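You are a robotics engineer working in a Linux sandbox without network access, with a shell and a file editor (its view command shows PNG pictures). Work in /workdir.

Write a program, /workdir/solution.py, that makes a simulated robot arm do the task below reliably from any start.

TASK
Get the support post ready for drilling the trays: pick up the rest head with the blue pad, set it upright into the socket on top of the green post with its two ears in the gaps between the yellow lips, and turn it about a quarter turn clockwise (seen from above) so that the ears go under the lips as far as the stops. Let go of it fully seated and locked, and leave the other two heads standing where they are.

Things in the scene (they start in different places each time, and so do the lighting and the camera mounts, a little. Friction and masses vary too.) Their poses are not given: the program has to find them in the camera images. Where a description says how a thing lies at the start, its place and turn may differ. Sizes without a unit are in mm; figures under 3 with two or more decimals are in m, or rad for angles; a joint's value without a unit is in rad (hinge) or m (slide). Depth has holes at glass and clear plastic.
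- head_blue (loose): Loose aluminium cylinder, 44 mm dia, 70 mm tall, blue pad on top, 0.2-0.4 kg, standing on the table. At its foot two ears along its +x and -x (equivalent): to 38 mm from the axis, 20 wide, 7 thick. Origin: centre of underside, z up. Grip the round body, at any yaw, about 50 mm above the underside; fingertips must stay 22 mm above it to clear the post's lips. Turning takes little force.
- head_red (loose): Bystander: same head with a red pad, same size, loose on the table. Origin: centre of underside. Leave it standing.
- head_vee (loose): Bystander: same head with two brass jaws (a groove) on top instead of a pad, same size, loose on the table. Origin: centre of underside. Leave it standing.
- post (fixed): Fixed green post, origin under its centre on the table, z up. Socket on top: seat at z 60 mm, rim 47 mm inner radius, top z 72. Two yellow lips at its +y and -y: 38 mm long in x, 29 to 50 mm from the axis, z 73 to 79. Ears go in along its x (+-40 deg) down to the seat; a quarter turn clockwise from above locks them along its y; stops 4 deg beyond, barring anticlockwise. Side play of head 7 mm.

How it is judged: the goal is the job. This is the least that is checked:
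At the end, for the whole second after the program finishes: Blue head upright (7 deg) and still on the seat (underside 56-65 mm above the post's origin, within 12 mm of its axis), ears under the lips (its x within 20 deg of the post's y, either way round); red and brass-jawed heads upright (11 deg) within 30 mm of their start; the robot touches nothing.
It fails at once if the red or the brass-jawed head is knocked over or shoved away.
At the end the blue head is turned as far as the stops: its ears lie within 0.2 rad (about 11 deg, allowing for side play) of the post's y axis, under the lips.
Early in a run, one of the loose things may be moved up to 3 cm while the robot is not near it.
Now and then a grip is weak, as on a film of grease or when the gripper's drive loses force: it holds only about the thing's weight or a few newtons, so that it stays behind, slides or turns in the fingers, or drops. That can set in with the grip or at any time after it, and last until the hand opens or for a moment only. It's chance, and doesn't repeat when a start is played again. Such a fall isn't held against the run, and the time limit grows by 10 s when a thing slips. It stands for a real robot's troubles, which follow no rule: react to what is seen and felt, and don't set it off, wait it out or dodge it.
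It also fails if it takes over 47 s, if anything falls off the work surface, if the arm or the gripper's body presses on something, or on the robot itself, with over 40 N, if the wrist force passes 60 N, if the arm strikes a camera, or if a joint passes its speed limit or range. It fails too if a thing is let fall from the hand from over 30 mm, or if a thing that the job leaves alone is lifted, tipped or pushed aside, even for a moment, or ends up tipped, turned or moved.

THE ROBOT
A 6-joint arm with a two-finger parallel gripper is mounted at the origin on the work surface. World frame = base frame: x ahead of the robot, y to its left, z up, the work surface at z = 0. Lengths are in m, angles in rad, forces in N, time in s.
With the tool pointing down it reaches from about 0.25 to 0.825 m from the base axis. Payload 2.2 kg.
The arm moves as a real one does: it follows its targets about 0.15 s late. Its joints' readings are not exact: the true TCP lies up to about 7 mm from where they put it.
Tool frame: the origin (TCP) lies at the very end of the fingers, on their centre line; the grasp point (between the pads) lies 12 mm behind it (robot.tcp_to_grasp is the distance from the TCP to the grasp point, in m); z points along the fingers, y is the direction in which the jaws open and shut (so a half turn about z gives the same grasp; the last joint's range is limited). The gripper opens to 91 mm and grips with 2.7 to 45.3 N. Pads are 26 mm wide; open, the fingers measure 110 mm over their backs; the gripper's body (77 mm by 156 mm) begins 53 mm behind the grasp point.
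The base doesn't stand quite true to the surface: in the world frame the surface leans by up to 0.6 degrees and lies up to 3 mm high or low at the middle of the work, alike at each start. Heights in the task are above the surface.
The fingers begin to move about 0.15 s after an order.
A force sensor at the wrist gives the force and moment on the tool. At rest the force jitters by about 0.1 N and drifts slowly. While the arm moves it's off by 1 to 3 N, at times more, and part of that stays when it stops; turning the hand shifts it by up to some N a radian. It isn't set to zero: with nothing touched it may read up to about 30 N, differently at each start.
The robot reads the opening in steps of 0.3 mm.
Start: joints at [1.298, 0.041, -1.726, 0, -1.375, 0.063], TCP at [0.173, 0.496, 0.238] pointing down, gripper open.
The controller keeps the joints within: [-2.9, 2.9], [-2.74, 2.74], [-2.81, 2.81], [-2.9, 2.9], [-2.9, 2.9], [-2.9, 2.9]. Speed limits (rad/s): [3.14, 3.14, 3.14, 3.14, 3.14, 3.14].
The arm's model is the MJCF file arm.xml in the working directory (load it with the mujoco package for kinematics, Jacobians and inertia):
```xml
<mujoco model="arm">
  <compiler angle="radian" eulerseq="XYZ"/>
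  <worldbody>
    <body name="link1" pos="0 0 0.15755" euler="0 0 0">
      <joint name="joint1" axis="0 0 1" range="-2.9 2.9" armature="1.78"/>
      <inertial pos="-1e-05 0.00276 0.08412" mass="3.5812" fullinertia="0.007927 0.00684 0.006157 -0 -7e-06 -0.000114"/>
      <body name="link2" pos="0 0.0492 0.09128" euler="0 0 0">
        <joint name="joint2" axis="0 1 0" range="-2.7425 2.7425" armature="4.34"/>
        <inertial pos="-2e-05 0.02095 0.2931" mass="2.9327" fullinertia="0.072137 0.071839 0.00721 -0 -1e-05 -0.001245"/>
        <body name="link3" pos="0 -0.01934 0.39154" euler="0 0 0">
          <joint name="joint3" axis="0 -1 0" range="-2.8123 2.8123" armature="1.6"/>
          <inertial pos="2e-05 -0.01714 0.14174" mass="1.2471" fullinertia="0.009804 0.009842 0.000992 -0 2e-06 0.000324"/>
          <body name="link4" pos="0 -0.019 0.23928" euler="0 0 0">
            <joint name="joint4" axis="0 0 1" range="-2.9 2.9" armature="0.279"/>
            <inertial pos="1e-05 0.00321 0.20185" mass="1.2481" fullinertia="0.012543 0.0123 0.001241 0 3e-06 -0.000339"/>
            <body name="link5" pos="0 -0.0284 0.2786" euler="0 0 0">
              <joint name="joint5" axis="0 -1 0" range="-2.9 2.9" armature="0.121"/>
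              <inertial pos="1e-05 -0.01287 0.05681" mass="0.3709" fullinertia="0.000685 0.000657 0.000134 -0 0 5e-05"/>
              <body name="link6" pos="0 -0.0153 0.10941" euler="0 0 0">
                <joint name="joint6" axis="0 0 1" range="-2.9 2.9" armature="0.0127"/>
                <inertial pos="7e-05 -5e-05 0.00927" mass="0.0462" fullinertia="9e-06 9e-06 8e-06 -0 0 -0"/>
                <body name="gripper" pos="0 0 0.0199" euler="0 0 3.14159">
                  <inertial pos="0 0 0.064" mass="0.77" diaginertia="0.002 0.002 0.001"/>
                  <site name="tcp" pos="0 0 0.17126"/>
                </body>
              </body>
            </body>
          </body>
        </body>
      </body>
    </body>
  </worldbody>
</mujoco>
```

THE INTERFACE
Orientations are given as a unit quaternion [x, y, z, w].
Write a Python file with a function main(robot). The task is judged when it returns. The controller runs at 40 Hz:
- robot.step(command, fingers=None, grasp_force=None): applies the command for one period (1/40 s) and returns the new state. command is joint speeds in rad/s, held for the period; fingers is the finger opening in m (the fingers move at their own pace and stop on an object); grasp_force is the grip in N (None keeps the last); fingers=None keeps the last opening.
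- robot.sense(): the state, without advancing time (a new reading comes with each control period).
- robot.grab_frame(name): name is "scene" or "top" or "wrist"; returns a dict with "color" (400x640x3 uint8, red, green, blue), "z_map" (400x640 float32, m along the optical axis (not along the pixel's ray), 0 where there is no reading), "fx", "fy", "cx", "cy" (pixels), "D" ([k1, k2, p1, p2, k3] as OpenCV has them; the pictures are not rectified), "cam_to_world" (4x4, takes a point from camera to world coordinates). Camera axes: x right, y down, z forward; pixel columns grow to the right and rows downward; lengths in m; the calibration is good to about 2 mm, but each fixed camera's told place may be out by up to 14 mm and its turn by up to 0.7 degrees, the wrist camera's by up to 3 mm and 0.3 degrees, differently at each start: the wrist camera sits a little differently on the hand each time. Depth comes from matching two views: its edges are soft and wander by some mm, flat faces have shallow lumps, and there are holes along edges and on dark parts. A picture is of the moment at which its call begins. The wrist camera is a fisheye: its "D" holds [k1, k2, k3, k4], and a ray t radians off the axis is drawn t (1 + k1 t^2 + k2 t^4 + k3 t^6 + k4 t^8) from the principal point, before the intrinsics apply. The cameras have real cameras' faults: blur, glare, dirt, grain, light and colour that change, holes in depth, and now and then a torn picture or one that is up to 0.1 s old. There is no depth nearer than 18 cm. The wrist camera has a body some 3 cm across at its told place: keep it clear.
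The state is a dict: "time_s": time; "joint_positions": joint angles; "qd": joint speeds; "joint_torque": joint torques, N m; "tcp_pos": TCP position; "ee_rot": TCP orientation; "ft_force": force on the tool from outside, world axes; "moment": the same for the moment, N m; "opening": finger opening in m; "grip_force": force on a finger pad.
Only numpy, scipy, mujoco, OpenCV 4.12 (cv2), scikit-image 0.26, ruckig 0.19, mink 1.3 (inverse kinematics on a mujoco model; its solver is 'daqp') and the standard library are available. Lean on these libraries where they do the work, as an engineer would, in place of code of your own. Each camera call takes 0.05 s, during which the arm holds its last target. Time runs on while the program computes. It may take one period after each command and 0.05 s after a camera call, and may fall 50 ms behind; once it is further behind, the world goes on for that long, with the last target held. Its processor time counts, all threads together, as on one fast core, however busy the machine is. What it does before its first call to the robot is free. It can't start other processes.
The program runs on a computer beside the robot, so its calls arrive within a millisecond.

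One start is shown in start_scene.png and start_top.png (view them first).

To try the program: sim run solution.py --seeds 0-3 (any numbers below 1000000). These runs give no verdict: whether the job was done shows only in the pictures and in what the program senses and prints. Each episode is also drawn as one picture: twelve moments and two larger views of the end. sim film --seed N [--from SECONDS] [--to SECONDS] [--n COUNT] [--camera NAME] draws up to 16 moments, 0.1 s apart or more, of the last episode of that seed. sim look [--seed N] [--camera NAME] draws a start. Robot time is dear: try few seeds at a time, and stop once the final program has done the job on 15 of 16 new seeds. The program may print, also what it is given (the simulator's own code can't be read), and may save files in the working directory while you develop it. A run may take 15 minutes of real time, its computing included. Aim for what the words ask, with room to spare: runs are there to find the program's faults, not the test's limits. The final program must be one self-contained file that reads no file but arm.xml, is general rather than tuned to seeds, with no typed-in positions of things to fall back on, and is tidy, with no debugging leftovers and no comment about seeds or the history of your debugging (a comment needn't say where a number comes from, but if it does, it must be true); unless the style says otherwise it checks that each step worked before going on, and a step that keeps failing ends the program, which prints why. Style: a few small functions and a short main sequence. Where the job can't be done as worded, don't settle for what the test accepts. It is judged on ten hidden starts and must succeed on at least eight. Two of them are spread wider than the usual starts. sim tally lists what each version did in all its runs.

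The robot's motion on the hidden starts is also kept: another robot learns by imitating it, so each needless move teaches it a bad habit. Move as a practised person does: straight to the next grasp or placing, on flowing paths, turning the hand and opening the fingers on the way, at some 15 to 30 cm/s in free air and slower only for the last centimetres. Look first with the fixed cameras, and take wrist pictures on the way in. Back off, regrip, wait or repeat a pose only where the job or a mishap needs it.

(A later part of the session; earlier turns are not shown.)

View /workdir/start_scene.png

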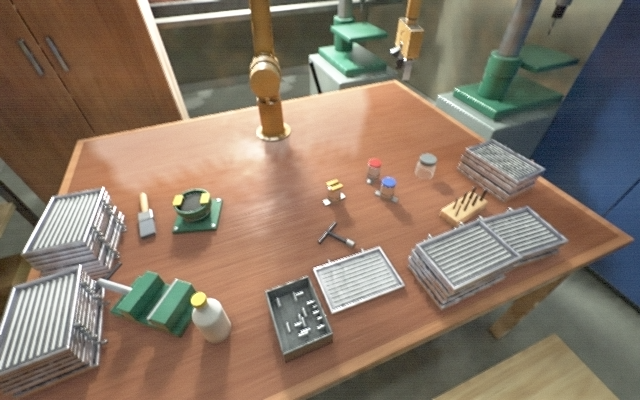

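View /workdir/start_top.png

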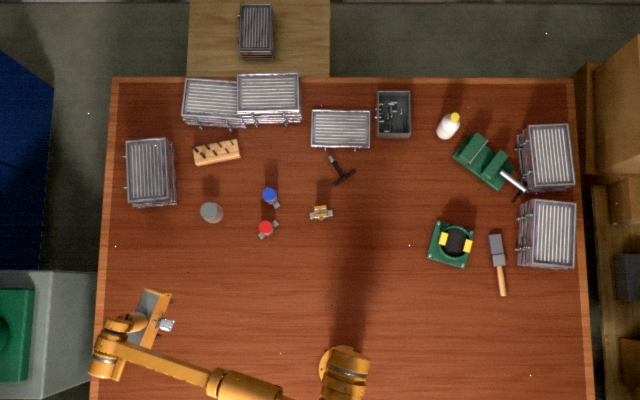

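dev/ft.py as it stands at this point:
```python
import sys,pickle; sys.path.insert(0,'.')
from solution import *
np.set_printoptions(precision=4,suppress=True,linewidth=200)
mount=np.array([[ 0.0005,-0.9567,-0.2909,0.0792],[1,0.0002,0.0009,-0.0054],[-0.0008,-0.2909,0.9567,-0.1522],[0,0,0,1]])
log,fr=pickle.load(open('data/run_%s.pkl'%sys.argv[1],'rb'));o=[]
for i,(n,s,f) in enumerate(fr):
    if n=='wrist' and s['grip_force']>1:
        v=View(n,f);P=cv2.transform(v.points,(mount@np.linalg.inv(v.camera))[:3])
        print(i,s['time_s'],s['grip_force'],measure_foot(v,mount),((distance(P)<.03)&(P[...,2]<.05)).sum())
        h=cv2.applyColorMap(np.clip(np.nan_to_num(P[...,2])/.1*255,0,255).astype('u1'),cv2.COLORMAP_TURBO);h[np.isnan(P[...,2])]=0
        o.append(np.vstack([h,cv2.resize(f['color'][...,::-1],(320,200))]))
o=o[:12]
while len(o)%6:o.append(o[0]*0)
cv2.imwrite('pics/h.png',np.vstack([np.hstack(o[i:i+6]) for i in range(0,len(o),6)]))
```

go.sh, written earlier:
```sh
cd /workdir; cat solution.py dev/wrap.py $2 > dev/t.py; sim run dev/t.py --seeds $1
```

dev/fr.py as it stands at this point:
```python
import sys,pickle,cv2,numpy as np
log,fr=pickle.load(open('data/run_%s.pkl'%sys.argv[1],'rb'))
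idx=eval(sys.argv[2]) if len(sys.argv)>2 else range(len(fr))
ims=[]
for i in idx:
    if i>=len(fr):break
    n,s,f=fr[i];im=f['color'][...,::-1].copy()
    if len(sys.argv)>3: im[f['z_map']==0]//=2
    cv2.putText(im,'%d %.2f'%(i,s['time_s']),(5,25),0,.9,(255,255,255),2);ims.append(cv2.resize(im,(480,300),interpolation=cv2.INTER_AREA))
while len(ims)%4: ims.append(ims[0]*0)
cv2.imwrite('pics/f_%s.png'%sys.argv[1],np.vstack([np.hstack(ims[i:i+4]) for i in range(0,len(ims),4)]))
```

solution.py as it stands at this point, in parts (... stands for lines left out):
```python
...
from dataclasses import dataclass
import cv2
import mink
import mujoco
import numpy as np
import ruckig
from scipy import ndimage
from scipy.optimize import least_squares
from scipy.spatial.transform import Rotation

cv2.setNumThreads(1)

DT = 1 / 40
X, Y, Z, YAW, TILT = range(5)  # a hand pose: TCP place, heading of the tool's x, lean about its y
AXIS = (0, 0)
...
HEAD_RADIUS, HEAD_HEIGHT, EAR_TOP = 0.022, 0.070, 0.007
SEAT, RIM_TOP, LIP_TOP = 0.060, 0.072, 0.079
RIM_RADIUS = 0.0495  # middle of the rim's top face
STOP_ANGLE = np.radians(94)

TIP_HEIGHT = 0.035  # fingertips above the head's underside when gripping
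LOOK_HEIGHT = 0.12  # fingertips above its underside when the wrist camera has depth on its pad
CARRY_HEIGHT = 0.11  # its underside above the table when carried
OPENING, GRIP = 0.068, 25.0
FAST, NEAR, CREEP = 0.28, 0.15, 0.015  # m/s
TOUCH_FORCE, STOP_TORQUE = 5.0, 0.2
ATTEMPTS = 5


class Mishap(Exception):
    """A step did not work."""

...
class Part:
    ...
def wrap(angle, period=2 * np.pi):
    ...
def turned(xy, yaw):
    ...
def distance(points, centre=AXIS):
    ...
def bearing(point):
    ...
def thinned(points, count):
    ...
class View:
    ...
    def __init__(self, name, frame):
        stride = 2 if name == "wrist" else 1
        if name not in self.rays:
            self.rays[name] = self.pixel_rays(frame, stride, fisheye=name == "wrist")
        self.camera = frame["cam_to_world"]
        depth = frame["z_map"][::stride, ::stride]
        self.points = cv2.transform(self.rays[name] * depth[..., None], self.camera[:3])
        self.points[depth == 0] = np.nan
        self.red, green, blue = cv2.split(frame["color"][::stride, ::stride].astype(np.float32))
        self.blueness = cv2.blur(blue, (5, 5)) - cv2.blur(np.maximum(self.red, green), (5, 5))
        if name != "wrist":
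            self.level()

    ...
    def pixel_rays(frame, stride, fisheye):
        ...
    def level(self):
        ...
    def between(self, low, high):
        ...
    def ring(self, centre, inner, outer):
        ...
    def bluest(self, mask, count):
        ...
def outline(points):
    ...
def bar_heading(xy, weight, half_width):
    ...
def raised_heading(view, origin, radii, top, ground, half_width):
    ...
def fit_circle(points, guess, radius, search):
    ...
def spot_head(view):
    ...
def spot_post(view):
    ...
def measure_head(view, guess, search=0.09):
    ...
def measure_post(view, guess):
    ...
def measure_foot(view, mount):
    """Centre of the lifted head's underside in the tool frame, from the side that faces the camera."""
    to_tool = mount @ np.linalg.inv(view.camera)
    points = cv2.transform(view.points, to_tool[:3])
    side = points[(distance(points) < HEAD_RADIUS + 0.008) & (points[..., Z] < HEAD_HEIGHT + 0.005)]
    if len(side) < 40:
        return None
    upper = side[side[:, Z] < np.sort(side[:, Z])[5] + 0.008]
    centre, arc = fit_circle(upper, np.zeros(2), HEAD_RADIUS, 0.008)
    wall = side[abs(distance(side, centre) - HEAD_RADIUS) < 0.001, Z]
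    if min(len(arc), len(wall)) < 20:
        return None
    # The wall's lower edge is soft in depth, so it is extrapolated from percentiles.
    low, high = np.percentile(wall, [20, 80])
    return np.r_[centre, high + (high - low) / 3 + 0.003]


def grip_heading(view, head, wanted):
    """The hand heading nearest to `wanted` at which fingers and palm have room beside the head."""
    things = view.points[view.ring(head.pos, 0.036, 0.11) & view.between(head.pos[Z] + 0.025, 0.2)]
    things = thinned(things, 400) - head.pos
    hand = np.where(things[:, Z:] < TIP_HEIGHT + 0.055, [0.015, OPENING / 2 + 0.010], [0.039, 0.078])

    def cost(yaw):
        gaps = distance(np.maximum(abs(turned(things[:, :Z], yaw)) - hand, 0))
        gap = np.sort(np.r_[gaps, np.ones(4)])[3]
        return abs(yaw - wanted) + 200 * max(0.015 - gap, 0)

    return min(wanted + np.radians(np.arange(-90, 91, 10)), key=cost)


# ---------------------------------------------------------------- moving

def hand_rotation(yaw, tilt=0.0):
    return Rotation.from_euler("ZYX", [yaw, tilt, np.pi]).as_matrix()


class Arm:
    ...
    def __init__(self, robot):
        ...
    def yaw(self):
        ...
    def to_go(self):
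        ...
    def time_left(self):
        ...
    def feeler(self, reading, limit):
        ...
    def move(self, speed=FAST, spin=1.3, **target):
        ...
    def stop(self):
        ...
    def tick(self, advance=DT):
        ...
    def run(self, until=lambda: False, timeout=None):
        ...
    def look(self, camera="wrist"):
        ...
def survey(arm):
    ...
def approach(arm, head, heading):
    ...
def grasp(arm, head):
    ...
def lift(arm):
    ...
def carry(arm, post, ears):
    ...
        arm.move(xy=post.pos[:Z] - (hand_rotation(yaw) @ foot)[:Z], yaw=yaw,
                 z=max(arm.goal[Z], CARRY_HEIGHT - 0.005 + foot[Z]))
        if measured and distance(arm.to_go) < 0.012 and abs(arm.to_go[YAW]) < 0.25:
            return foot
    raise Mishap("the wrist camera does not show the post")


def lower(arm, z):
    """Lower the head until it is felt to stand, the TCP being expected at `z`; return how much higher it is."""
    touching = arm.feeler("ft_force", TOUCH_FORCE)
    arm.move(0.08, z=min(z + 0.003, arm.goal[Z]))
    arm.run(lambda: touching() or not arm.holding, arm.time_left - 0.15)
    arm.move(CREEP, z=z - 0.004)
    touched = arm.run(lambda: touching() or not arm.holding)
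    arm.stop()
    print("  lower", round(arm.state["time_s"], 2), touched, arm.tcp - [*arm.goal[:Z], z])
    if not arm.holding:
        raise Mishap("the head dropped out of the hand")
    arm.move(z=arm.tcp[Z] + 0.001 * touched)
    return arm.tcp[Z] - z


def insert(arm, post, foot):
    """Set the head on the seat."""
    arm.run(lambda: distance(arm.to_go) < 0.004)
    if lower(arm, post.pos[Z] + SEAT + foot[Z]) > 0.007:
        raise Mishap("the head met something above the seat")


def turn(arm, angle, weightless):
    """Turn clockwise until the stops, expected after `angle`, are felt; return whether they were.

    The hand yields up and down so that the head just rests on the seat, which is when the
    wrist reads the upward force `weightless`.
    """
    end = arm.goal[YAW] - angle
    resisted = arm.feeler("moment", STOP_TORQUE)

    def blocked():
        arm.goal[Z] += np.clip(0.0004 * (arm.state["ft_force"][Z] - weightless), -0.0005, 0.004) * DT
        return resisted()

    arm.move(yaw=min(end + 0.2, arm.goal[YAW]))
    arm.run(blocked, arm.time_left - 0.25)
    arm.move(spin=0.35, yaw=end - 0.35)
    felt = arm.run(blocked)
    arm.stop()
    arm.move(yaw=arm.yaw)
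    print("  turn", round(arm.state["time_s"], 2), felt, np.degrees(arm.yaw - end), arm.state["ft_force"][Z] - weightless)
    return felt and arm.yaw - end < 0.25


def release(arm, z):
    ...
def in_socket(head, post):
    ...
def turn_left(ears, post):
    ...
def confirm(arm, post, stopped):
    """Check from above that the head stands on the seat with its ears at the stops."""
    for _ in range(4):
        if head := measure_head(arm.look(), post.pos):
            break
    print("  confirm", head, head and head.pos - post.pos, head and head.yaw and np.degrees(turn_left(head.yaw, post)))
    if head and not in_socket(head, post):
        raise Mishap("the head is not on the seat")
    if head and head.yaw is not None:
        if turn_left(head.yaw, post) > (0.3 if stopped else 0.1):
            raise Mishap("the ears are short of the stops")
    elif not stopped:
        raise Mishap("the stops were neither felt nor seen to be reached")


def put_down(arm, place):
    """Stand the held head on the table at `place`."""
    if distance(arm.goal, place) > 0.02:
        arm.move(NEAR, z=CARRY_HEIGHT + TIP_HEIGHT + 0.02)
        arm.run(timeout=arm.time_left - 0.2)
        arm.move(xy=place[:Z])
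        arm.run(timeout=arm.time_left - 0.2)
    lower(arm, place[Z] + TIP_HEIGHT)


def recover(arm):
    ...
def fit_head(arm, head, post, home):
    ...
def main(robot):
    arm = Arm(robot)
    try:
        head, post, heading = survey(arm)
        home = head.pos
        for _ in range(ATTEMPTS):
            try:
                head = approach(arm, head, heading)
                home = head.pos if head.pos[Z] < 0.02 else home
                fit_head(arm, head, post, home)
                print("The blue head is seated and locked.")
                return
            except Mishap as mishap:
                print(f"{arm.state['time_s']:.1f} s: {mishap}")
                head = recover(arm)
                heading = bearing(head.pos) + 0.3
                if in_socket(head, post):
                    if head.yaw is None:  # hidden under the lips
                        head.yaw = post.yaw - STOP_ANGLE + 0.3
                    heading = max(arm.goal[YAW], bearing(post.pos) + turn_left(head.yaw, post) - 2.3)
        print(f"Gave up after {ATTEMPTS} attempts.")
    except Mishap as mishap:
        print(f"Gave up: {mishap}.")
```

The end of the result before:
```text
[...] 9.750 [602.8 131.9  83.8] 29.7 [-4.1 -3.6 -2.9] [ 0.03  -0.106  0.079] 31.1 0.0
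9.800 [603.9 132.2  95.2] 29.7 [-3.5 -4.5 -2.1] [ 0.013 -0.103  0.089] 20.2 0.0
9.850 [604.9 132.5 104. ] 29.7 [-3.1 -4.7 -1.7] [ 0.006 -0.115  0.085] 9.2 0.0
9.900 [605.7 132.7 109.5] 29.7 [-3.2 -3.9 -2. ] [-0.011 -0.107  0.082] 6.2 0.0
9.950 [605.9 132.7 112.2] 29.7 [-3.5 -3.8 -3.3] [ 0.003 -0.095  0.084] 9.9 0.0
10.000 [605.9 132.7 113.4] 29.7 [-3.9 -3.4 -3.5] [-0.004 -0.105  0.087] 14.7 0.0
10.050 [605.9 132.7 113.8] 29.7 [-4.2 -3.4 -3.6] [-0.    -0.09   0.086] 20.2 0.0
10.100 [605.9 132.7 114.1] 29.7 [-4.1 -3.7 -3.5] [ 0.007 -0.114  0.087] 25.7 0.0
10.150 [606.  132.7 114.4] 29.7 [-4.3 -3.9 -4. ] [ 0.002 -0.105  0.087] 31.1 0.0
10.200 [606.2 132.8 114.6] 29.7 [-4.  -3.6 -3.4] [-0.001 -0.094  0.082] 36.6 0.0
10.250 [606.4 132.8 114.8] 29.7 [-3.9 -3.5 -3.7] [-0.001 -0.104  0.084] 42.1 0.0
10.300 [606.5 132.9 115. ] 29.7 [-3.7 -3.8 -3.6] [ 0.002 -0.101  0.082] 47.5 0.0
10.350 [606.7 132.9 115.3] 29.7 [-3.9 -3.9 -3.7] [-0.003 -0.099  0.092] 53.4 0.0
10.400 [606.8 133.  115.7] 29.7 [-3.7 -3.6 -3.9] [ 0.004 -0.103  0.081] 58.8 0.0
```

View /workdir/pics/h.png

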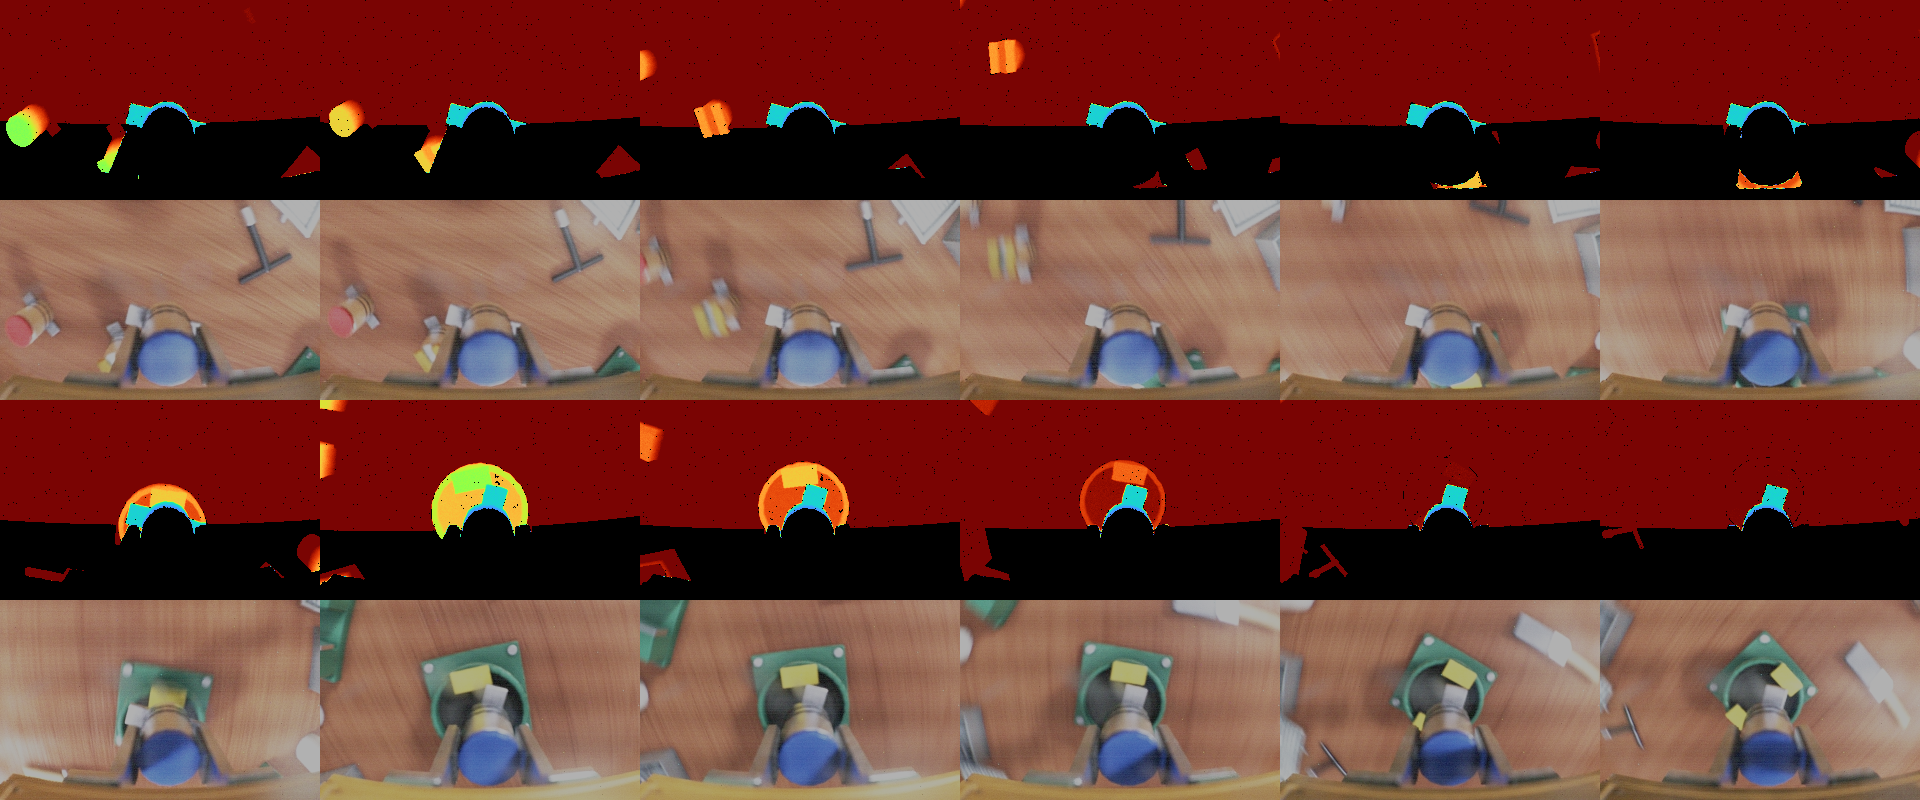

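```bash
cd /workdir; cat > dev/gh.py <<'E'
import sys,pickle; sys.path.insert(0,'.')
from solution import *
np.set_printoptions(precision=3,suppress=True,linewidth=200)
for r in sys.argv[1:]:
  log,fr=pickle.load(open('data/run_%s.pkl'%r,'rb'));h=None;print(r)
  for i,(n,s,f) in enumerate(fr[1:8]):
    if s['grip_force']>1:break
    v=View(n,f)
    if n!='wrist': h=spot_head(v)[0];w=bearing(h.pos)+.3
    else: h=measure_head(v,h.pos) or h
    th=v.points[v.ring(h.pos,.036,.11)&v.between(h.pos[2]+.025,.2)]-h.pos
    w2=grip_heading(v,h,w)
    print(n,round(w,2),round(w2,2),len(th),(th[:,2]>.09).sum(),th[np.argsort(distance(th))[:3]].ravel(), th[th[:,2]>.09][:1]);w=w2
E
python dev/gh.py 23243061 23231101 23229794 23209041 23089000; python dev/fr.py 23243061 'range(1,9)'
```

View /workdir/pics/f_23243061.png

```text
23243061
top 0.51 0.51 0 0 [] []
wrist 0.51 1.56 15 0 [ 0.032 -0.02   0.045  0.035 -0.018  0.039  0.011 -0.038  0.049] []
wrist 1.56 1.56 5 0 [ 0.014 -0.034  0.042  0.005 -0.04   0.037  0.01  -0.043  0.031] []
wrist 1.56 1.91 8 4 [ 0.037 -0.017  0.095  0.038 -0.021  0.089  0.042 -0.02   0.094] [[ 0.037 -0.017  0.095]]
wrist 1.91 1.91 4 4 [ 0.029 -0.056  0.114  0.032 -0.056  0.114  0.03  -0.058  0.112] [[ 0.029 -0.056  0.114]]
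wrist 1.91 1.91 6 2 [ 0.046  0.02   0.098 -0.02  -0.061  0.107  0.066  0.004  0.048] [[0.046 0.02  0.098]]
wrist 1.91 1.91 4 1 [-0.034 -0.013  0.088  0.049  0.022  0.1    0.055  0.016  0.083] [[0.049 0.022 0.1  ]]
23231101
top 0.42 0.42 180 0 [-0.064  0.013  0.029 -0.063  0.022  0.043 -0.066  0.016  0.043] []
wrist 0.42 0.42 955 3 [-0.006 -0.036  0.049 -0.001 -0.036  0.051  0.017 -0.034  0.051] [[-0.098  0.039  0.092]]
wrist 0.42 0.42 1296 0 [-0.003 -0.037  0.043 -0.009 -0.036  0.042  0.026 -0.027  0.027] []
wrist 0.42 0.42 1314 5 [-0.036 -0.009  0.025 -0.007 -0.037  0.032 -0.018 -0.034  0.033] [[-0.047  0.05   0.105]]
23229794
top 0.89 0.89 0 0 [] []
wrist 0.89 0.89 0 0 [] []
wrist 0.89 0.89 3 2 [-0.017  0.032  0.088 -0.009  0.038  0.113 -0.016  0.054  0.132] [[-0.016  0.054  0.132]]
wrist 0.89 0.89 0 0 [] []
23209041
top 0.53 0.53 0 0 [] []
wrist 0.53 -0.17 12 0 [ 0.036 -0.007  0.027  0.034 -0.017  0.046  0.037 -0.013  0.039] []
wrist -0.17 -0.34 5 0 [-0.012 -0.034  0.032 -0.006 -0.036  0.036  0.03  -0.022  0.026] []
wrist -0.34 -0.34 9 2 [-0.032 -0.018  0.035 -0.036  0.013  0.025 -0.037  0.011  0.025] [[-0.017  0.047  0.093]]
23089000
top 0.53 0.53 153 0 [ 0.068 -0.032  0.044  0.068 -0.031  0.027  0.066 -0.036  0.051] []
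wrist 0.53 -0.34 290 4 [ 0.013 -0.034  0.053  0.034 -0.02   0.045  0.037 -0.014  0.028] [[-0.086 -0.042  0.131]]
wrist -0.34 -0.34 1328 2 [ 0.007 -0.037  0.043  0.013 -0.038  0.037  0.006 -0.047  0.027] [[-0.06  -0.026  0.1  ]]
wrist -0.34 -0.34 1659 3 [ 0.043 -0.023  0.028  0.044 -0.022  0.068  0.044 -0.022  0.026] [[-0.04  -0.074  0.1  ]]
wrist -0.34 -0.34 1699 3 [ 0.044 -0.023  0.028  0.042 -0.026  0.028  0.044 -0.023  0.04 ] [[-0.048 -0.087  0.095]]
```

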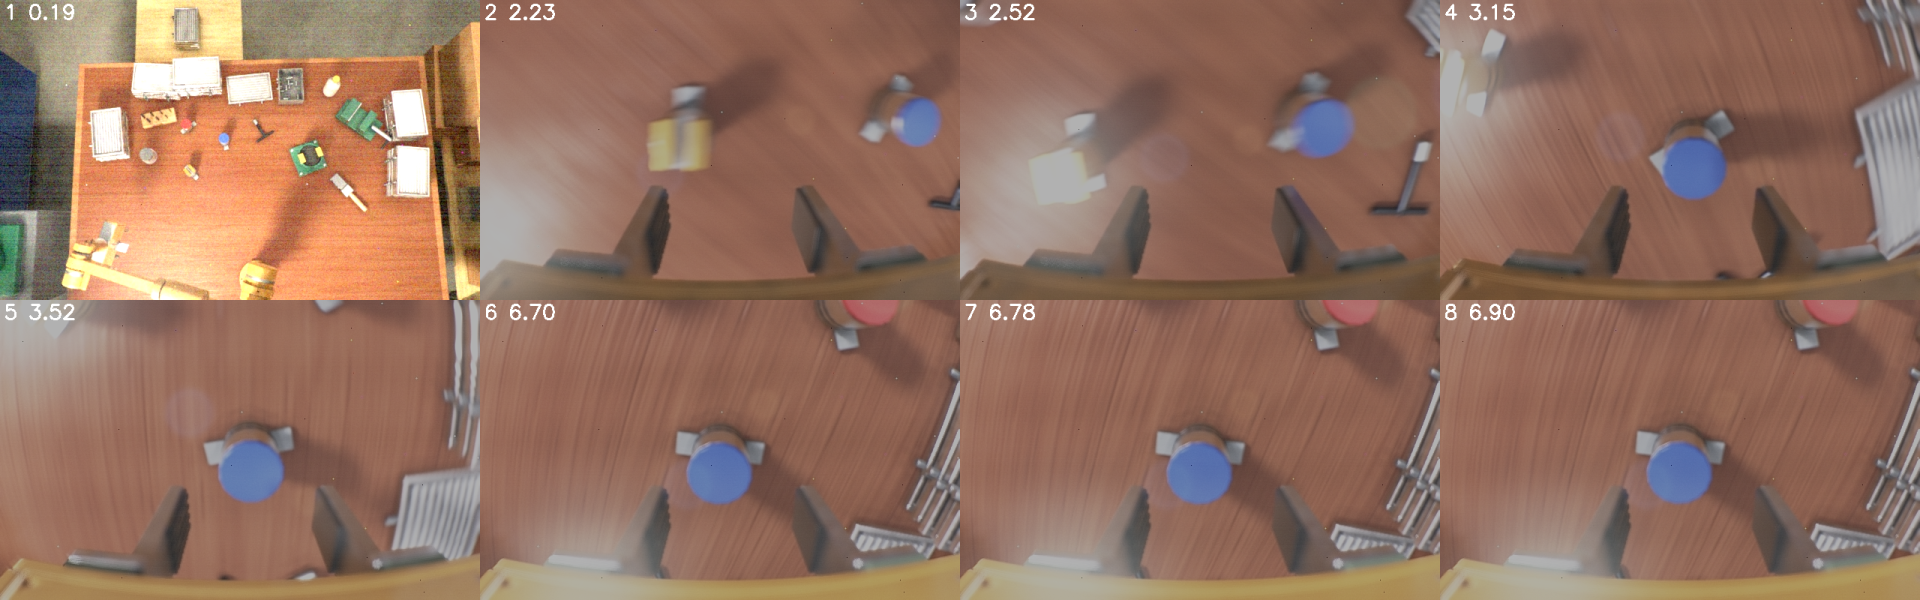

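```bash
cd /workdir; python - <<'E'
s=open('solution.py').read()
def rep(a,b):
    global s
    assert s.count(a)==1,(a,s.count(a)); s=s.replace(a,b)
rep('''    wall = side[abs(distance(side, centre) - HEAD_RADIUS) < 0.001, Z]
''','''    wall = np.sort(side[abs(distance(side, centre) - HEAD_RADIUS) < 0.001, Z])
    wall = max(np.split(wall, np.flatnonzero(np.diff(wall) > 0.004) + 1)[:2], key=len)
''')
rep("    wall = max(np.split(wall, np.flatnonzero(np.diff(wall) > 0.004) + 1)[:2], key=len)\n",
"    wall = np.split(wall, np.flatnonzero(np.diff(wall) > 0.004) + 1)[0]  # what follows a gap lies below\n")
rep('''    things = view.points[view.ring(head.pos, 0.036, 0.11) & view.between(head.pos[Z] + 0.025, 0.2)]
    things = thinned(things, 400) - head.pos
''','''    solid = ndimage.binary_opening(view.ring(head.pos, 0.034, 0.11) & view.between(head.pos[Z] + 0.025, 0.2),
                                   np.ones((3, 3)))
    things = thinned(view.points[solid], 400) - head.pos
''')
a=s.index("def lower(");b=s.index("def turn(arm")
s=s[:a]+'''def lower(arm, surface, depth):
    """Lower the head, its underside `depth` below the fingertips, until it stands.

    Returns how far above the expected `surface` that is. The last stroke goes on to where the head
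    must be standing even if a weak grip lets no force through.
    """
    touching = arm.feeler("ft_force", TOUCH_FORCE)
    arm.move(0.08, z=min(surface + depth + 0.003, arm.goal[Z]))
    arm.run(lambda: touching() or not arm.holding, arm.time_left - 0.15)
    arm.move(CREEP, z=surface + min(depth, TIP_HEIGHT) - 0.005)
    touched = arm.run(lambda: touching() or not arm.holding)
    arm.stop()
    print("  lower", round(arm.state["time_s"], 2), touched, arm.tcp - [*arm.goal[:Z], surface + depth])
    if not arm.holding:
        raise Mishap("the head dropped out of the hand")
    arm.move(z=arm.tcp[Z] + 0.001)
    return arm.tcp[Z] - depth - surface


def insert(arm, post, foot):
    """Set the head on the seat."""
    arm.run(lambda: distance(arm.to_go) < 0.004)
    if lower(arm, post.pos[Z] + SEAT, foot[Z]) > 0.008:
        raise Mishap("the head met something above the seat")


'''+s[b:]
rep("    lower(arm, place[Z] + TIP_HEIGHT)\n","""    foot = measure_foot(arm.look(), arm.mount)
    lower(arm, place[Z], HEAD_HEIGHT if foot is None else foot[Z])
""")
rep('''    arm.run(blocked, arm.time_left - 0.25)
    arm.move(spin=0.35, yaw=end - 0.35)
    felt = arm.run(blocked)
''','''    felt = arm.run(blocked, arm.time_left - 0.25)
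    if not felt:
        resisted = arm.feeler("moment", STOP_TORQUE)
        arm.move(spin=0.35, yaw=end - 0.3)
        felt = arm.run(blocked)
''')
rep('''    resisted = arm.feeler("moment", STOP_TORQUE)

''','''    resisted = arm.feeler("moment", JAM_TORQUE)

''')
rep("TOUCH_FORCE, STOP_TORQUE = 5.0, 0.2","TOUCH_FORCE, STOP_TORQUE, JAM_TORQUE = 5.0, 0.11, 0.3")
rep("(0.3 if stopped else 0.1)","(0.22 if stopped else 0.1)")
rep("                heading = bearing(head.pos) + 0.3\n","                heading = bearing(head.pos) + np.clip(arm.goal[YAW] - bearing(head.pos), -1.2, 1.2)\n")
open('solution.py','w').write(s)
E
for r in 23231101 ; do python dev/ft.py $r; done;  python dev/gh.py 23243061 23231101 23209041 23089000 | cut -c1-40
cat > dev/drop.py <<'E'
import os
_d={'t':None,'when':None}
def HOOK(s,f,g):
    if _d['t'] is None and s['grip_force']>20 and s['tcp_pos'][2]>.06:
        _d['t']=s['time_s']+np.random.default_rng().uniform(*DROP)
        print('DROP at',_d['t'])
    if _d['t'] and 0<s['time_s']-_d['t']<.25: return .047,g
    return f,g
DROP=(0.3,1.5)
E
bash dev/go.sh 10-13 dev/drop.py | grep -v -e '^ *$' -e 'carry.*None$'
```

```text
5 4.7167 24.994824528694153 [-0.0007  0.001   0.0356] 489
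6 4.9417 24.99443918466568 [-0.0007  0.001   0.0357] 492
7 5.1667 24.992012679576874 [-0.0007  0.0011  0.0354] 488
8 5.3917 24.991293847560883 [-0.0006  0.001   0.0354] 493
9 5.6167 24.991162419319153 [-0.0008  0.001   0.0354] 500
10 5.8417 24.991499483585358 [-0.0007  0.0009  0.036 ] 489
11 6.0667 24.99259650707245 [-0.0008  0.0009  0.0355] 521
18 15.8667 25.00048667192459 [-0.0015  0.0011  0.0357] 470
19 16.0917 24.99849110841751 [-0.0015  0.0009  0.0355] 447
20 16.3417 24.99498724937439 [-0.0014  0.0011  0.0359] 445
21 16.5917 24.995504915714264 [-0.0014  0.0011  0.0354] 434
22 16.8417 24.995527267456055 [-0.0014  0.001   0.0357] 433
23 17.0917 24.995572865009308 [-0.0015  0.001   0.036 ] 440
24 17.3417 19.97838282957673 [-0.0015  0.001   0.0358] 437
23243061
top 0.51 0.51 0 0 [] []
wrist 0.51 0.51 15 0 [ 0.032 -0.02   0.0
wrist 0.51 0.51 5 0 [ 0.014 -0.034  0.04
wrist 0.51 0.51 8 4 [ 0.037 -0.017  0.09
wrist 0.51 0.51 4 4 [ 0.029 -0.056  0.11
wrist 0.51 0.51 6 2 [ 0.046  0.02   0.09
wrist 0.51 0.51 4 1 [-0.034 -0.013  0.08
23231101
top 0.42 0.42 180 0 [-0.064  0.013  0.02
wrist 0.42 0.42 955 3 [-0.006 -0.036  0.
wrist 0.42 0.42 1296 0 [-0.003 -0.037  0
wrist 0.42 0.42 1314 5 [-0.036 -0.009  0
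23209041
top 0.53 0.53 0 0 [] []
wrist 0.53 0.53 12 0 [ 0.036 -0.007  0.0
wrist 0.53 0.53 5 0 [-0.012 -0.034  0.03
wrist 0.53 0.53 9 2 [-0.032 -0.018  0.03
23089000
top 0.53 0.53 153 0 [ 0.068 -0.032  0.04
wrist 0.53 0.18 290 4 [ 0.013 -0.034  0.
wrist 0.18 0.18 1328 2 [ 0.007 -0.037  0
wrist 0.18 0.18 1659 3 [ 0.043 -0.023  0
wrist 0.18 0.18 1699 3 [ 0.044 -0.023  0
seed 10: ran (16.63 s, 0.31 s of it while the program computed)
  peaks (forces smoothed over 0.04 s; joint_speed as a share of its limit): {'wrist_N': 8.57, 'joint_speed': 0.49}
  printed:
      head 2.18 Part(pos=array([0.5999, 0.1509, 0.0037]), yaw=np.float64(1.4486232791552935))
      head 2.48 Part(pos=array([0.6   , 0.1512, 0.0037]), yaw=np.float64(1.4486232791552935))
      head 2.71 Part(pos=array([0.6006, 0.1515, 0.0037]), yaw=np.float64(1.4660765716752369))
    DROP at 5.472899744938248
    6.0 s: the head dropped out of the hand
      head 7.28 Part(pos=array([ 0.5946, -0.1038,  0.0008]), yaw=np.float64(-0.7853981633974482))
      head 7.58 Part(pos=array([ 0.5947, -0.1037,  0.0007]), yaw=np.float64(-0.7853981633974482))
      head 7.91 Part(pos=array([ 0.5948, -0.1025,  0.001 ]), yaw=np.float64(-0.767944870877505))
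      carry 10.68 25 [ 0.0007 -0.0017  0.0362] Part(pos=array([ 0.5609, -0.2413,  0.    ]), yaw=np.float64(-0.4886921905584123))
      lower 12.13 True [ 0.001  -0.0002 -0.0002]
      turn 14.08 True 3.7681469081435917 3.750151061670187
      confirm Part(pos=array([ 0.5618, -0.241 ,  0.0599]), yaw=np.float64(1.0995574287564276)) [0.0008 0.0003 0.0598] 4.999999999999981
    The blue head is seated and locked.
    end 15.2833 data/run_23358146.pkl
seed 11: ran (17.06 s, 0.23 s of it while the program computed)
  peaks (forces smoothed over 0.04 s; joint_speed as a share of its limit): {'wrist_N': 8.03, 'joint_speed': 0.42}
  printed:
      head 1.96 Part(pos=array([0.5211, 0.1811, 0.0059]), yaw=np.float64(-1.1344640137963142))
      head 2.26 Part(pos=array([0.5216, 0.1807, 0.0052]), yaw=np.float64(-1.1170107212763707))
      head 2.48 Part(pos=array([0.5217, 0.1808, 0.0048]), yaw=np.float64(-1.0995574287564276))
    DROP at 4.733771231710384
    5.3 s: the head dropped out of the hand
      head 6.58 Part(pos=array([0.5117, 0.1073, 0.0027]), yaw=np.float64(-0.9773843811168247))
      head 7.08 Part(pos=array([0.512 , 0.1076, 0.0031]), yaw=np.float64(-1.0122909661567112))
      head 7.33 Part(pos=array([0.5118, 0.1083, 0.0036]), yaw=np.float64(-1.0122909661567112))
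      carry 11.01 25 [0.0002 0.0013 0.0353] Part(pos=array([ 0.5153, -0.34  ,  0.0006]), yaw=np.float64(-0.6632251157578453))
      carry 11.23 25 [0.0001 0.0013 0.0355] Part(pos=array([ 0.5152, -0.3414,  0.0001]), yaw=np.float64(-0.6108652381980153))
      lower 12.56 True [ 0.0008 -0.0007  0.0003]
      turn 14.58 True 2.2855422680591557 3.62908466433559
      confirm Part(pos=array([ 0.5119, -0.342 ,  0.0599]), yaw=np.float64(0.9424777960769379)) [-0.0032 -0.0006  0.0598] 3.0000000000000044
    The blue head is seated and locked.
    end 15.7583 data/run_23359408.pkl
seed 12: ran (9.72 s, 0.05 s of it while the program computed)
  peaks (forces smoothed over 0.04 s; joint_speed as a share of its limit): {'wrist_N': 5.01, 'joint_speed': 0.2}
  printed:
      head 1.85 Part(pos=array([0.5362, 0.1297, 0.0064]), yaw=np.float64(0.4363323129985824))
      head 2.15 Part(pos=array([0.5371, 0.1297, 0.0064]), yaw=np.float64(0.4537856055185257))
      head 2.38 Part(pos=array([0.5374, 0.1296, 0.0063]), yaw=np.float64(0.4537856055185257))
    DROP at 4.985578290644025
      carry 4.85 25 [-0.0004 -0.0001  0.0351] Part(pos=array([ 0.5137, -0.117 ,  0.0042]), yaw=np.float64(-0.41887902047863923))
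      carry 5.08 25 [-0.0004 -0.0002  0.0351] Part(pos=array([ 0.5139, -0.1178,  0.0039]), yaw=np.float64(-0.4014257279586957))
      carry 5.3 0 [0.0047 0.0013 0.0855] Part(pos=array([ 0.514 , -0.1187,  0.0038]), yaw=np.float64(-0.3839724354387526))
      lower 5.58 True [0.002  0.0046 0.0007]
    5.6 s: the head dropped out of the hand
    Gave up: the head is not to be seen standing anywhere near.
    end 8.425 data/run_23347836.pkl
seed 13: ran (10.17 s, 0.09 s of it while the program computed)
  peaks (forces smoothed over 0.04 s; joint_speed as a share of its limit): {'wrist_N': 3.27, 'joint_speed': 0.43}
  printed:
      head 1.99 Part(pos=array([0.5046, 0.0519, 0.0056]), yaw=np.float64(0.7504915783575616))
      head 2.34 Part(pos=array([0.5059, 0.0513, 0.0052]), yaw=np.float64(0.8028514559173916))
      head 2.54 Part(pos=array([0.5048, 0.0518, 0.0048]), yaw=np.float64(0.767944870877505))
    DROP at 5.398716829827805
      carry 4.84 25 [-0.001   0.0017  0.0352] Part(pos=array([ 0.4675, -0.1358,  0.0033]), yaw=np.float64(-0.5061454830783556))
      carry 5.07 25 [-0.001   0.0018  0.0349] Part(pos=array([ 0.4673, -0.1365,  0.0033]), yaw=np.float64(-0.296705972839036))
      carry 5.29 25 [-0.001   0.0017  0.035 ] Part(pos=array([ 0.466 , -0.137 ,  0.0029]), yaw=np.float64(-0.3316125578789224))
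      carry 5.52 25 [-0.001   0.002   0.0352] Part(pos=array([ 0.4653, -0.1381,  0.0027]), yaw=np.float64(-0.3316125578789224))
      lower 5.94 True [0.0013 0.0005 0.0422]
    5.9 s: the head dropped out of the hand
    Gave up: the head is not to be seen standing anywhere near.
    end 8.8667 data/run_23349700.pkl
seed 10 drawn, picture: /workdir/pics/film_21_10.png
seed 11 drawn, picture: /workdir/pics/film_21_11.png
seed 12 drawn, picture: /workdir/pics/film_21_12.png
seed 13 drawn, picture: /workdir/pics/film_21_13.png
4 run
```

View /workdir/pics/film_21_12.png

View /workdir/pics/film_21_13.png

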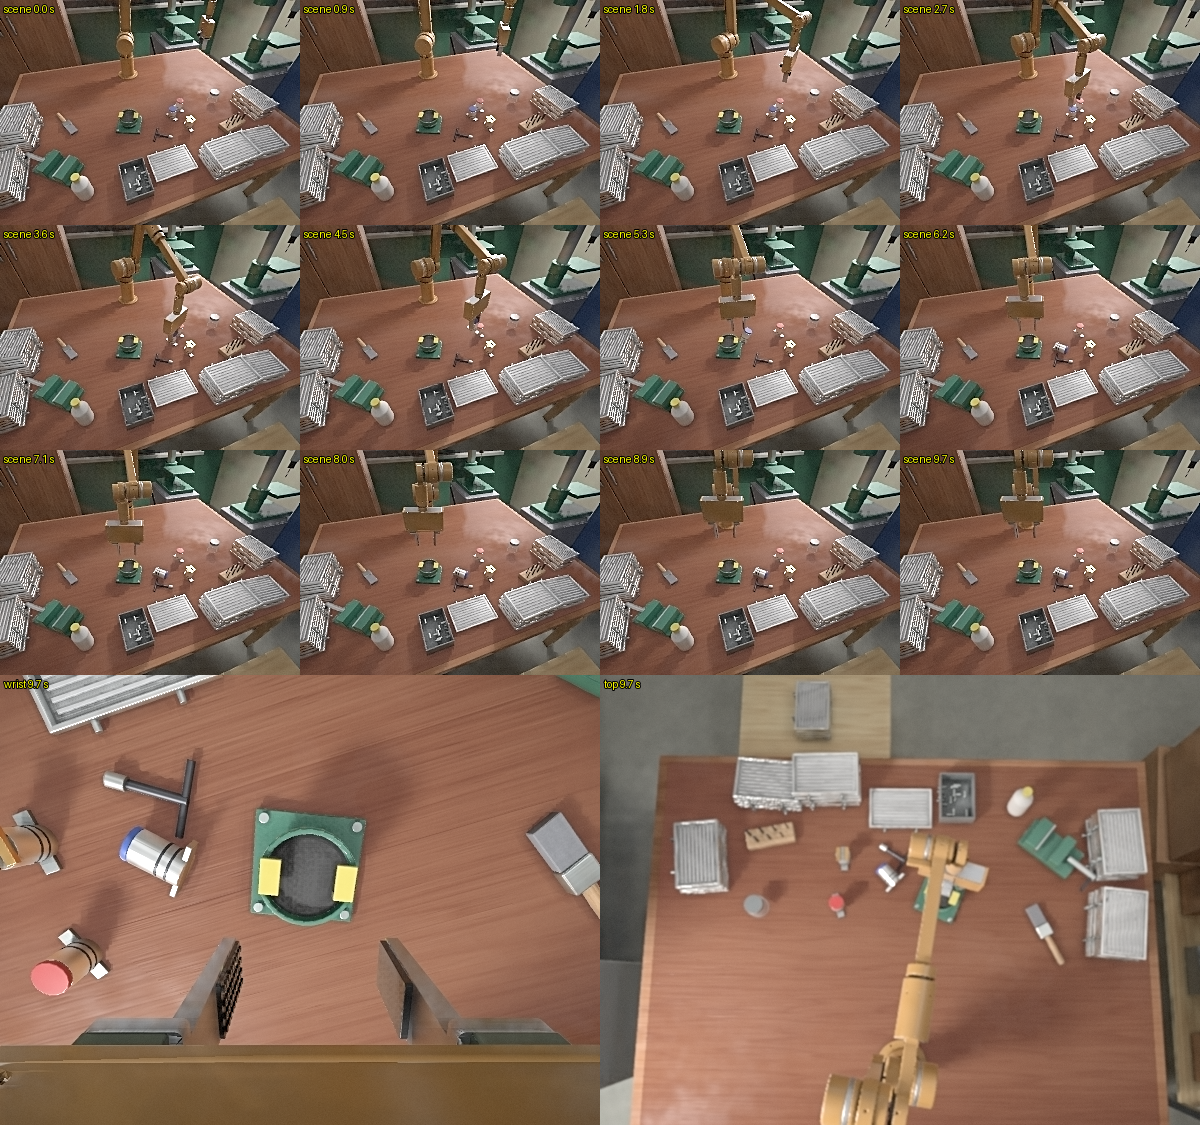

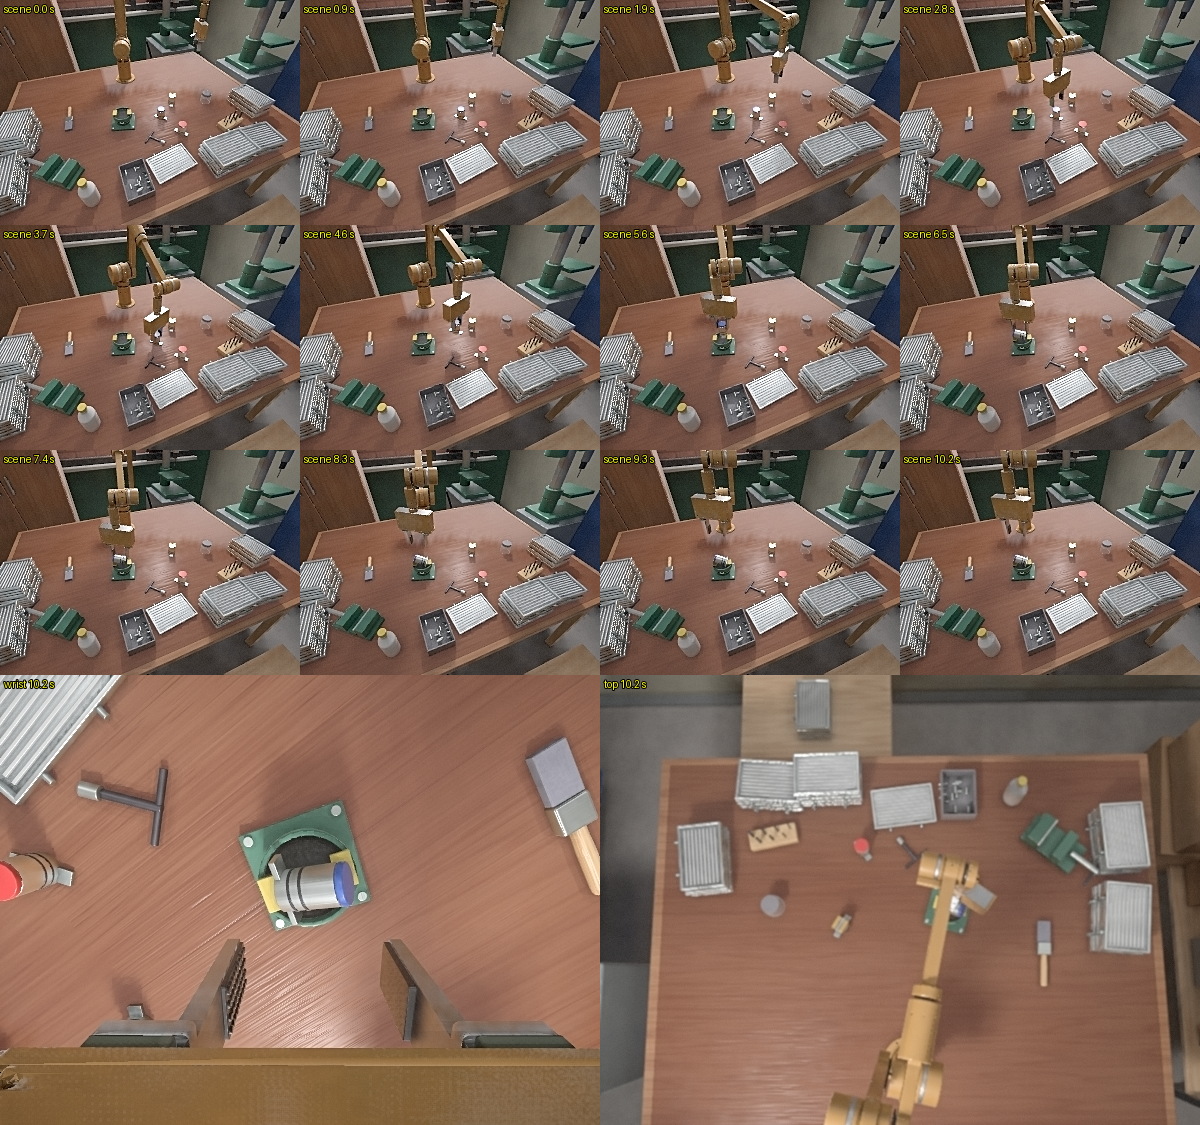

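```bash
cd /workdir; python - <<'E'
s=open('solution.py').read()
def rep(a,b):
    global s
    assert s.count(a)==1,(a,s.count(a)); s=s.replace(a,b)
rep("from scipy.spatial.transform","from scipy.spatial import KDTree\nfrom scipy.spatial.transform")
a=s.index("def grip_heading");b=s.index("# ---------------------------------------------------------------- moving")
s=s[:a]+'''def measure_fallen(view):
    """The fallen blue head in a wrist view: centre of its underside, and its axis towards the pad."""
    normals = np.cross(*(cv2.Sobel(view.points, -1, *order, ksize=7) for order in ((0, 1), (1, 0))))
    usable = view.between(0.012, 0.15) & np.isfinite(normals[..., Z])
    surface, blueness = view.points[usable].astype(float), view.blueness[usable]
    # Moved inwards by the head's radius, the points of its wall crowd together on its axis.
    cores = surface - HEAD_RADIUS * normals[usable] / np.linalg.norm(normals[usable], axis=1, keepdims=True)
    crowd = KDTree(cores).query_ball_point(cores, 0.004, return_length=True)
    while crowd.max(initial=0) > 40:
        nearby = np.linalg.norm(cores - cores[crowd.argmax()], axis=1) < 0.05
        line = cores[nearby & (crowd > 0.6 * crowd.max())]
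        crowd[nearby] = 0
        middle = line.mean(axis=0)
        axis = np.linalg.eigh((line - middle).T @ (line - middle))[1][:, -1]
        points = view.points.reshape(-1, 3) - middle
        along = points @ axis
        wall = (abs(np.linalg.norm(np.cross(points, axis), axis=1) - HEAD_RADIUS) < 0.002) & (abs(along) < 0.06)
        wall &= points @ (view.camera[:3, 3] - middle) > 0.005 * np.linalg.norm(view.camera[:3, 3] - middle)
        if wall.sum() < 200:
            continue
        along, blueness = along[wall], view.blueness.ravel()[wall]
        ends = np.percentile(along, [1, 99])
        blue = [np.median(blueness[abs(along - end) < 0.005]) for end in ends]
        if max(blue) > max(min(blue), 0) + 5 and 0.04 < ends[1] - ends[0] < 0.08:
            pad, axis = middle + axis * ends[np.argmax(blue)], axis if blue[1] > blue[0] else -axis
            return pad - HEAD_HEIGHT * axis, axis
    return None


def obstacles(view, foot, axis=(0, 0, 1)):
    """Points of the things around the head that stand up from the table."""
    points = view.points - foot
    own = (np.linalg.norm(np.cross(points, axis), axis=2) < 0.034) & (abs(points @ axis - 0.035) < 0.045)
    solid = view.ring(foot, 0, 0.15) & view.between(foot[Z] + 0.025 * axis[Z] ** 2, 0.2) & ~own
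    return thinned(view.points[ndimage.binary_opening(solid, np.ones((3, 3)))], 500)


def room(things, tcp, rotation):
    """The gap between the open hand, fingers and palm, and the nearest things."""
    local = (things - tcp) @ rotation
    gaps = [np.linalg.norm(np.maximum(np.c_[abs(local[:, :Z]) - half, local[:, Z] - front], 0), axis=1)
            for half, front in (((0.015, OPENING / 2 + 0.010), 0), ((0.039, 0.078), -0.064))]
    return np.sort(np.r_[np.minimum(*gaps), np.ones(3)])[2]


def grip_heading(view, head, wanted):
    """The hand heading nearest to `wanted` at which there is room beside the standing head."""
    things, tcp = obstacles(view, head.pos), head.pos + [0, 0, TIP_HEIGHT]
    return min(wanted + np.radians(np.arange(-90, 91, 10)),
               key=lambda yaw: abs(yaw - wanted) + 200 * max(0.015 - room(things, tcp, hand_rotation(yaw)), 0))


def free_spot(view, near):
    """An open place on the table within easy reach, from a fixed camera's view."""
    things = KDTree(view.points[ndimage.binary_opening(view.between(0.015, 0.2), np.ones((3, 3)))][:, :Z])
    table = thinned(view.points[view.between(-0.005, 0.005) & view.ring(AXIS, 0.34, 0.55)], 1000)
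    score = np.minimum(things.query(table[:, :Z])[0], 0.18) - 0.1 * distance(table, near)
    return np.r_[table[score.argmax(), :Z], 0]


'''+s[b:]
s=s.replace("    surface, blueness = view.points[usable].astype(float), view.blueness[usable]\n","").replace("cores = surface - ","cores = view.points[usable] - ")
open('solution.py','w').write(s)
E
cat > dev/fa.py <<'E'
import sys,pickle,time; sys.path.insert(0,'.')
from solution import *
np.set_printoptions(precision=4,suppress=True,linewidth=200)
for r in sys.argv[1:]:
  log,fr=pickle.load(open('data/run_%s.pkl'%r,'rb'));print(r);top=View('top',fr[1][2])
  for n,s,f in fr[-3:]+fr[2:5]:
    if n!='wrist':continue
    v=View(n,f);t=time.time();m=measure_fallen(v);print(s['time_s'],m,round(time.time()-t,2), m and free_spot(top,m[0]))
E
python dev/fa.py 23347836 23349700;  python dev/gh.py 23243061 23231101 23209041 23089000 | cut -c1-20
```

```text
23347836
23243061
top 0.51 0.51 0 0 []
wrist 0.51 0.51 15 0
wrist 0.51 0.51 5 0 
wrist 0.51 0.51 8 4 
wrist 0.51 0.51 4 4 
wrist 0.51 0.51 6 2 
wrist 0.51 0.51 4 1 
23231101
top 0.42 0.42 180 0 
wrist 0.42 0.42 955 
wrist 0.42 0.42 1296
wrist 0.42 0.42 1314
23209041
top 0.53 0.53 0 0 []
wrist 0.53 0.53 12 0
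wrist 0.53 0.53 5 0 
wrist 0.53 0.53 9 2 
23089000
top 0.53 0.53 153 0 
wrist 0.53 0.18 290 
wrist 0.18 0.18 1328
wrist 0.18 0.18 1659
wrist 0.18 0.18 1699
/workdir/solution.py:238: RuntimeWarning: invalid value encountered in divide
  cores = view.points[usable] - HEAD_RADIUS * normals[usable] / np.linalg.norm(normals[usable], axis=1, keepdims=True)
Traceback (most recent call last):
  File "/workdir/dev/fa.py", line 8, in <module>
    v=View(n,f);t=time.time();m=measure_fallen(v);print(s['time_s'],m,round(time.time()-t,2), m and free_spot(top,m[0]))
                                ~~~~~~~~~~~~~~^^^
  File "/workdir/solution.py", line 239, in measure_fallen
    crowd = KDTree(cores).query_ball_point(cores, 0.004, return_length=True)
            ~~~~~~^^^^^^^
  File "scipy/spatial/_ckdtree.pyx", line 560, in scipy.spatial._ckdtree.cKDTree.__init__
ValueError: data must be finite, check for nan or inf values
```

```bash
cd /workdir; python - <<'E'
s=open('solution.py').read()
def rep(a,b):
    global s
    assert s.count(a)==1,(a,s.count(a)); s=s.replace(a,b)
rep('''        depth = frame["z_map"][::stride, ::stride]
''','''        depth = frame["z_map"][::stride, ::stride]
        depth = np.where(depth > 0, depth, cv2.medianBlur(depth, 3))  # fills pinholes
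''')
rep('''    usable = view.between(0.012, 0.15) & np.isfinite(normals[..., Z])
''','''    normals /= np.linalg.norm(normals, axis=2, keepdims=True) + 1e-12
    usable = view.between(0.012, 0.15) & np.isfinite(normals).all(axis=2)
''')
rep(" / np.linalg.norm(normals[usable], axis=1, keepdims=True)","")
rep("ksize=7","ksize=5")
open('solution.py','w').write(s)
E
python dev/fa.py 23347836 23349700
```

```text
23347836
6.8 (array([0.5513, 0.015 , 0.0272]), array([0.7153, 0.6987, 0.0106], dtype=float32)) 0.04 [0.3384 0.0673 0.    ]
7.55 (array([0.5509, 0.0146, 0.0273]), array([0.7108, 0.7034, 0.0077], dtype=float32)) 0.03 [0.3384 0.0673 0.    ]
8.375 (array([0.551 , 0.0147, 0.0273]), array([0.7122, 0.7019, 0.0084], dtype=float32)) 0.02 [0.3384 0.0673 0.    ]
1.85 None 0.03 None
2.15 None 0.04 None
2.375 None 0.04 None
23349700
7.1167 None 0.04 None
7.9917 (array([ 0.4727, -0.112 ,  0.0831]), array([-0.3625, -0.8611,  0.3567], dtype=float32)) 0.03 [ 0.2735 -0.2245  0.    ]
8.8167 (array([ 0.4717, -0.1123,  0.0835]), array([-0.3666, -0.8617,  0.351 ], dtype=float32)) 0.02 [ 0.2735 -0.2245  0.    ]
1.9917 None 0.03 None
2.3417 (array([0.5039, 0.055 , 0.0053]), array([ 0.1048, -0.3602,  0.927 ], dtype=float32)) 0.03 [0.3409 0.0459 0.    ]
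2.5417 None 0.03 None
```

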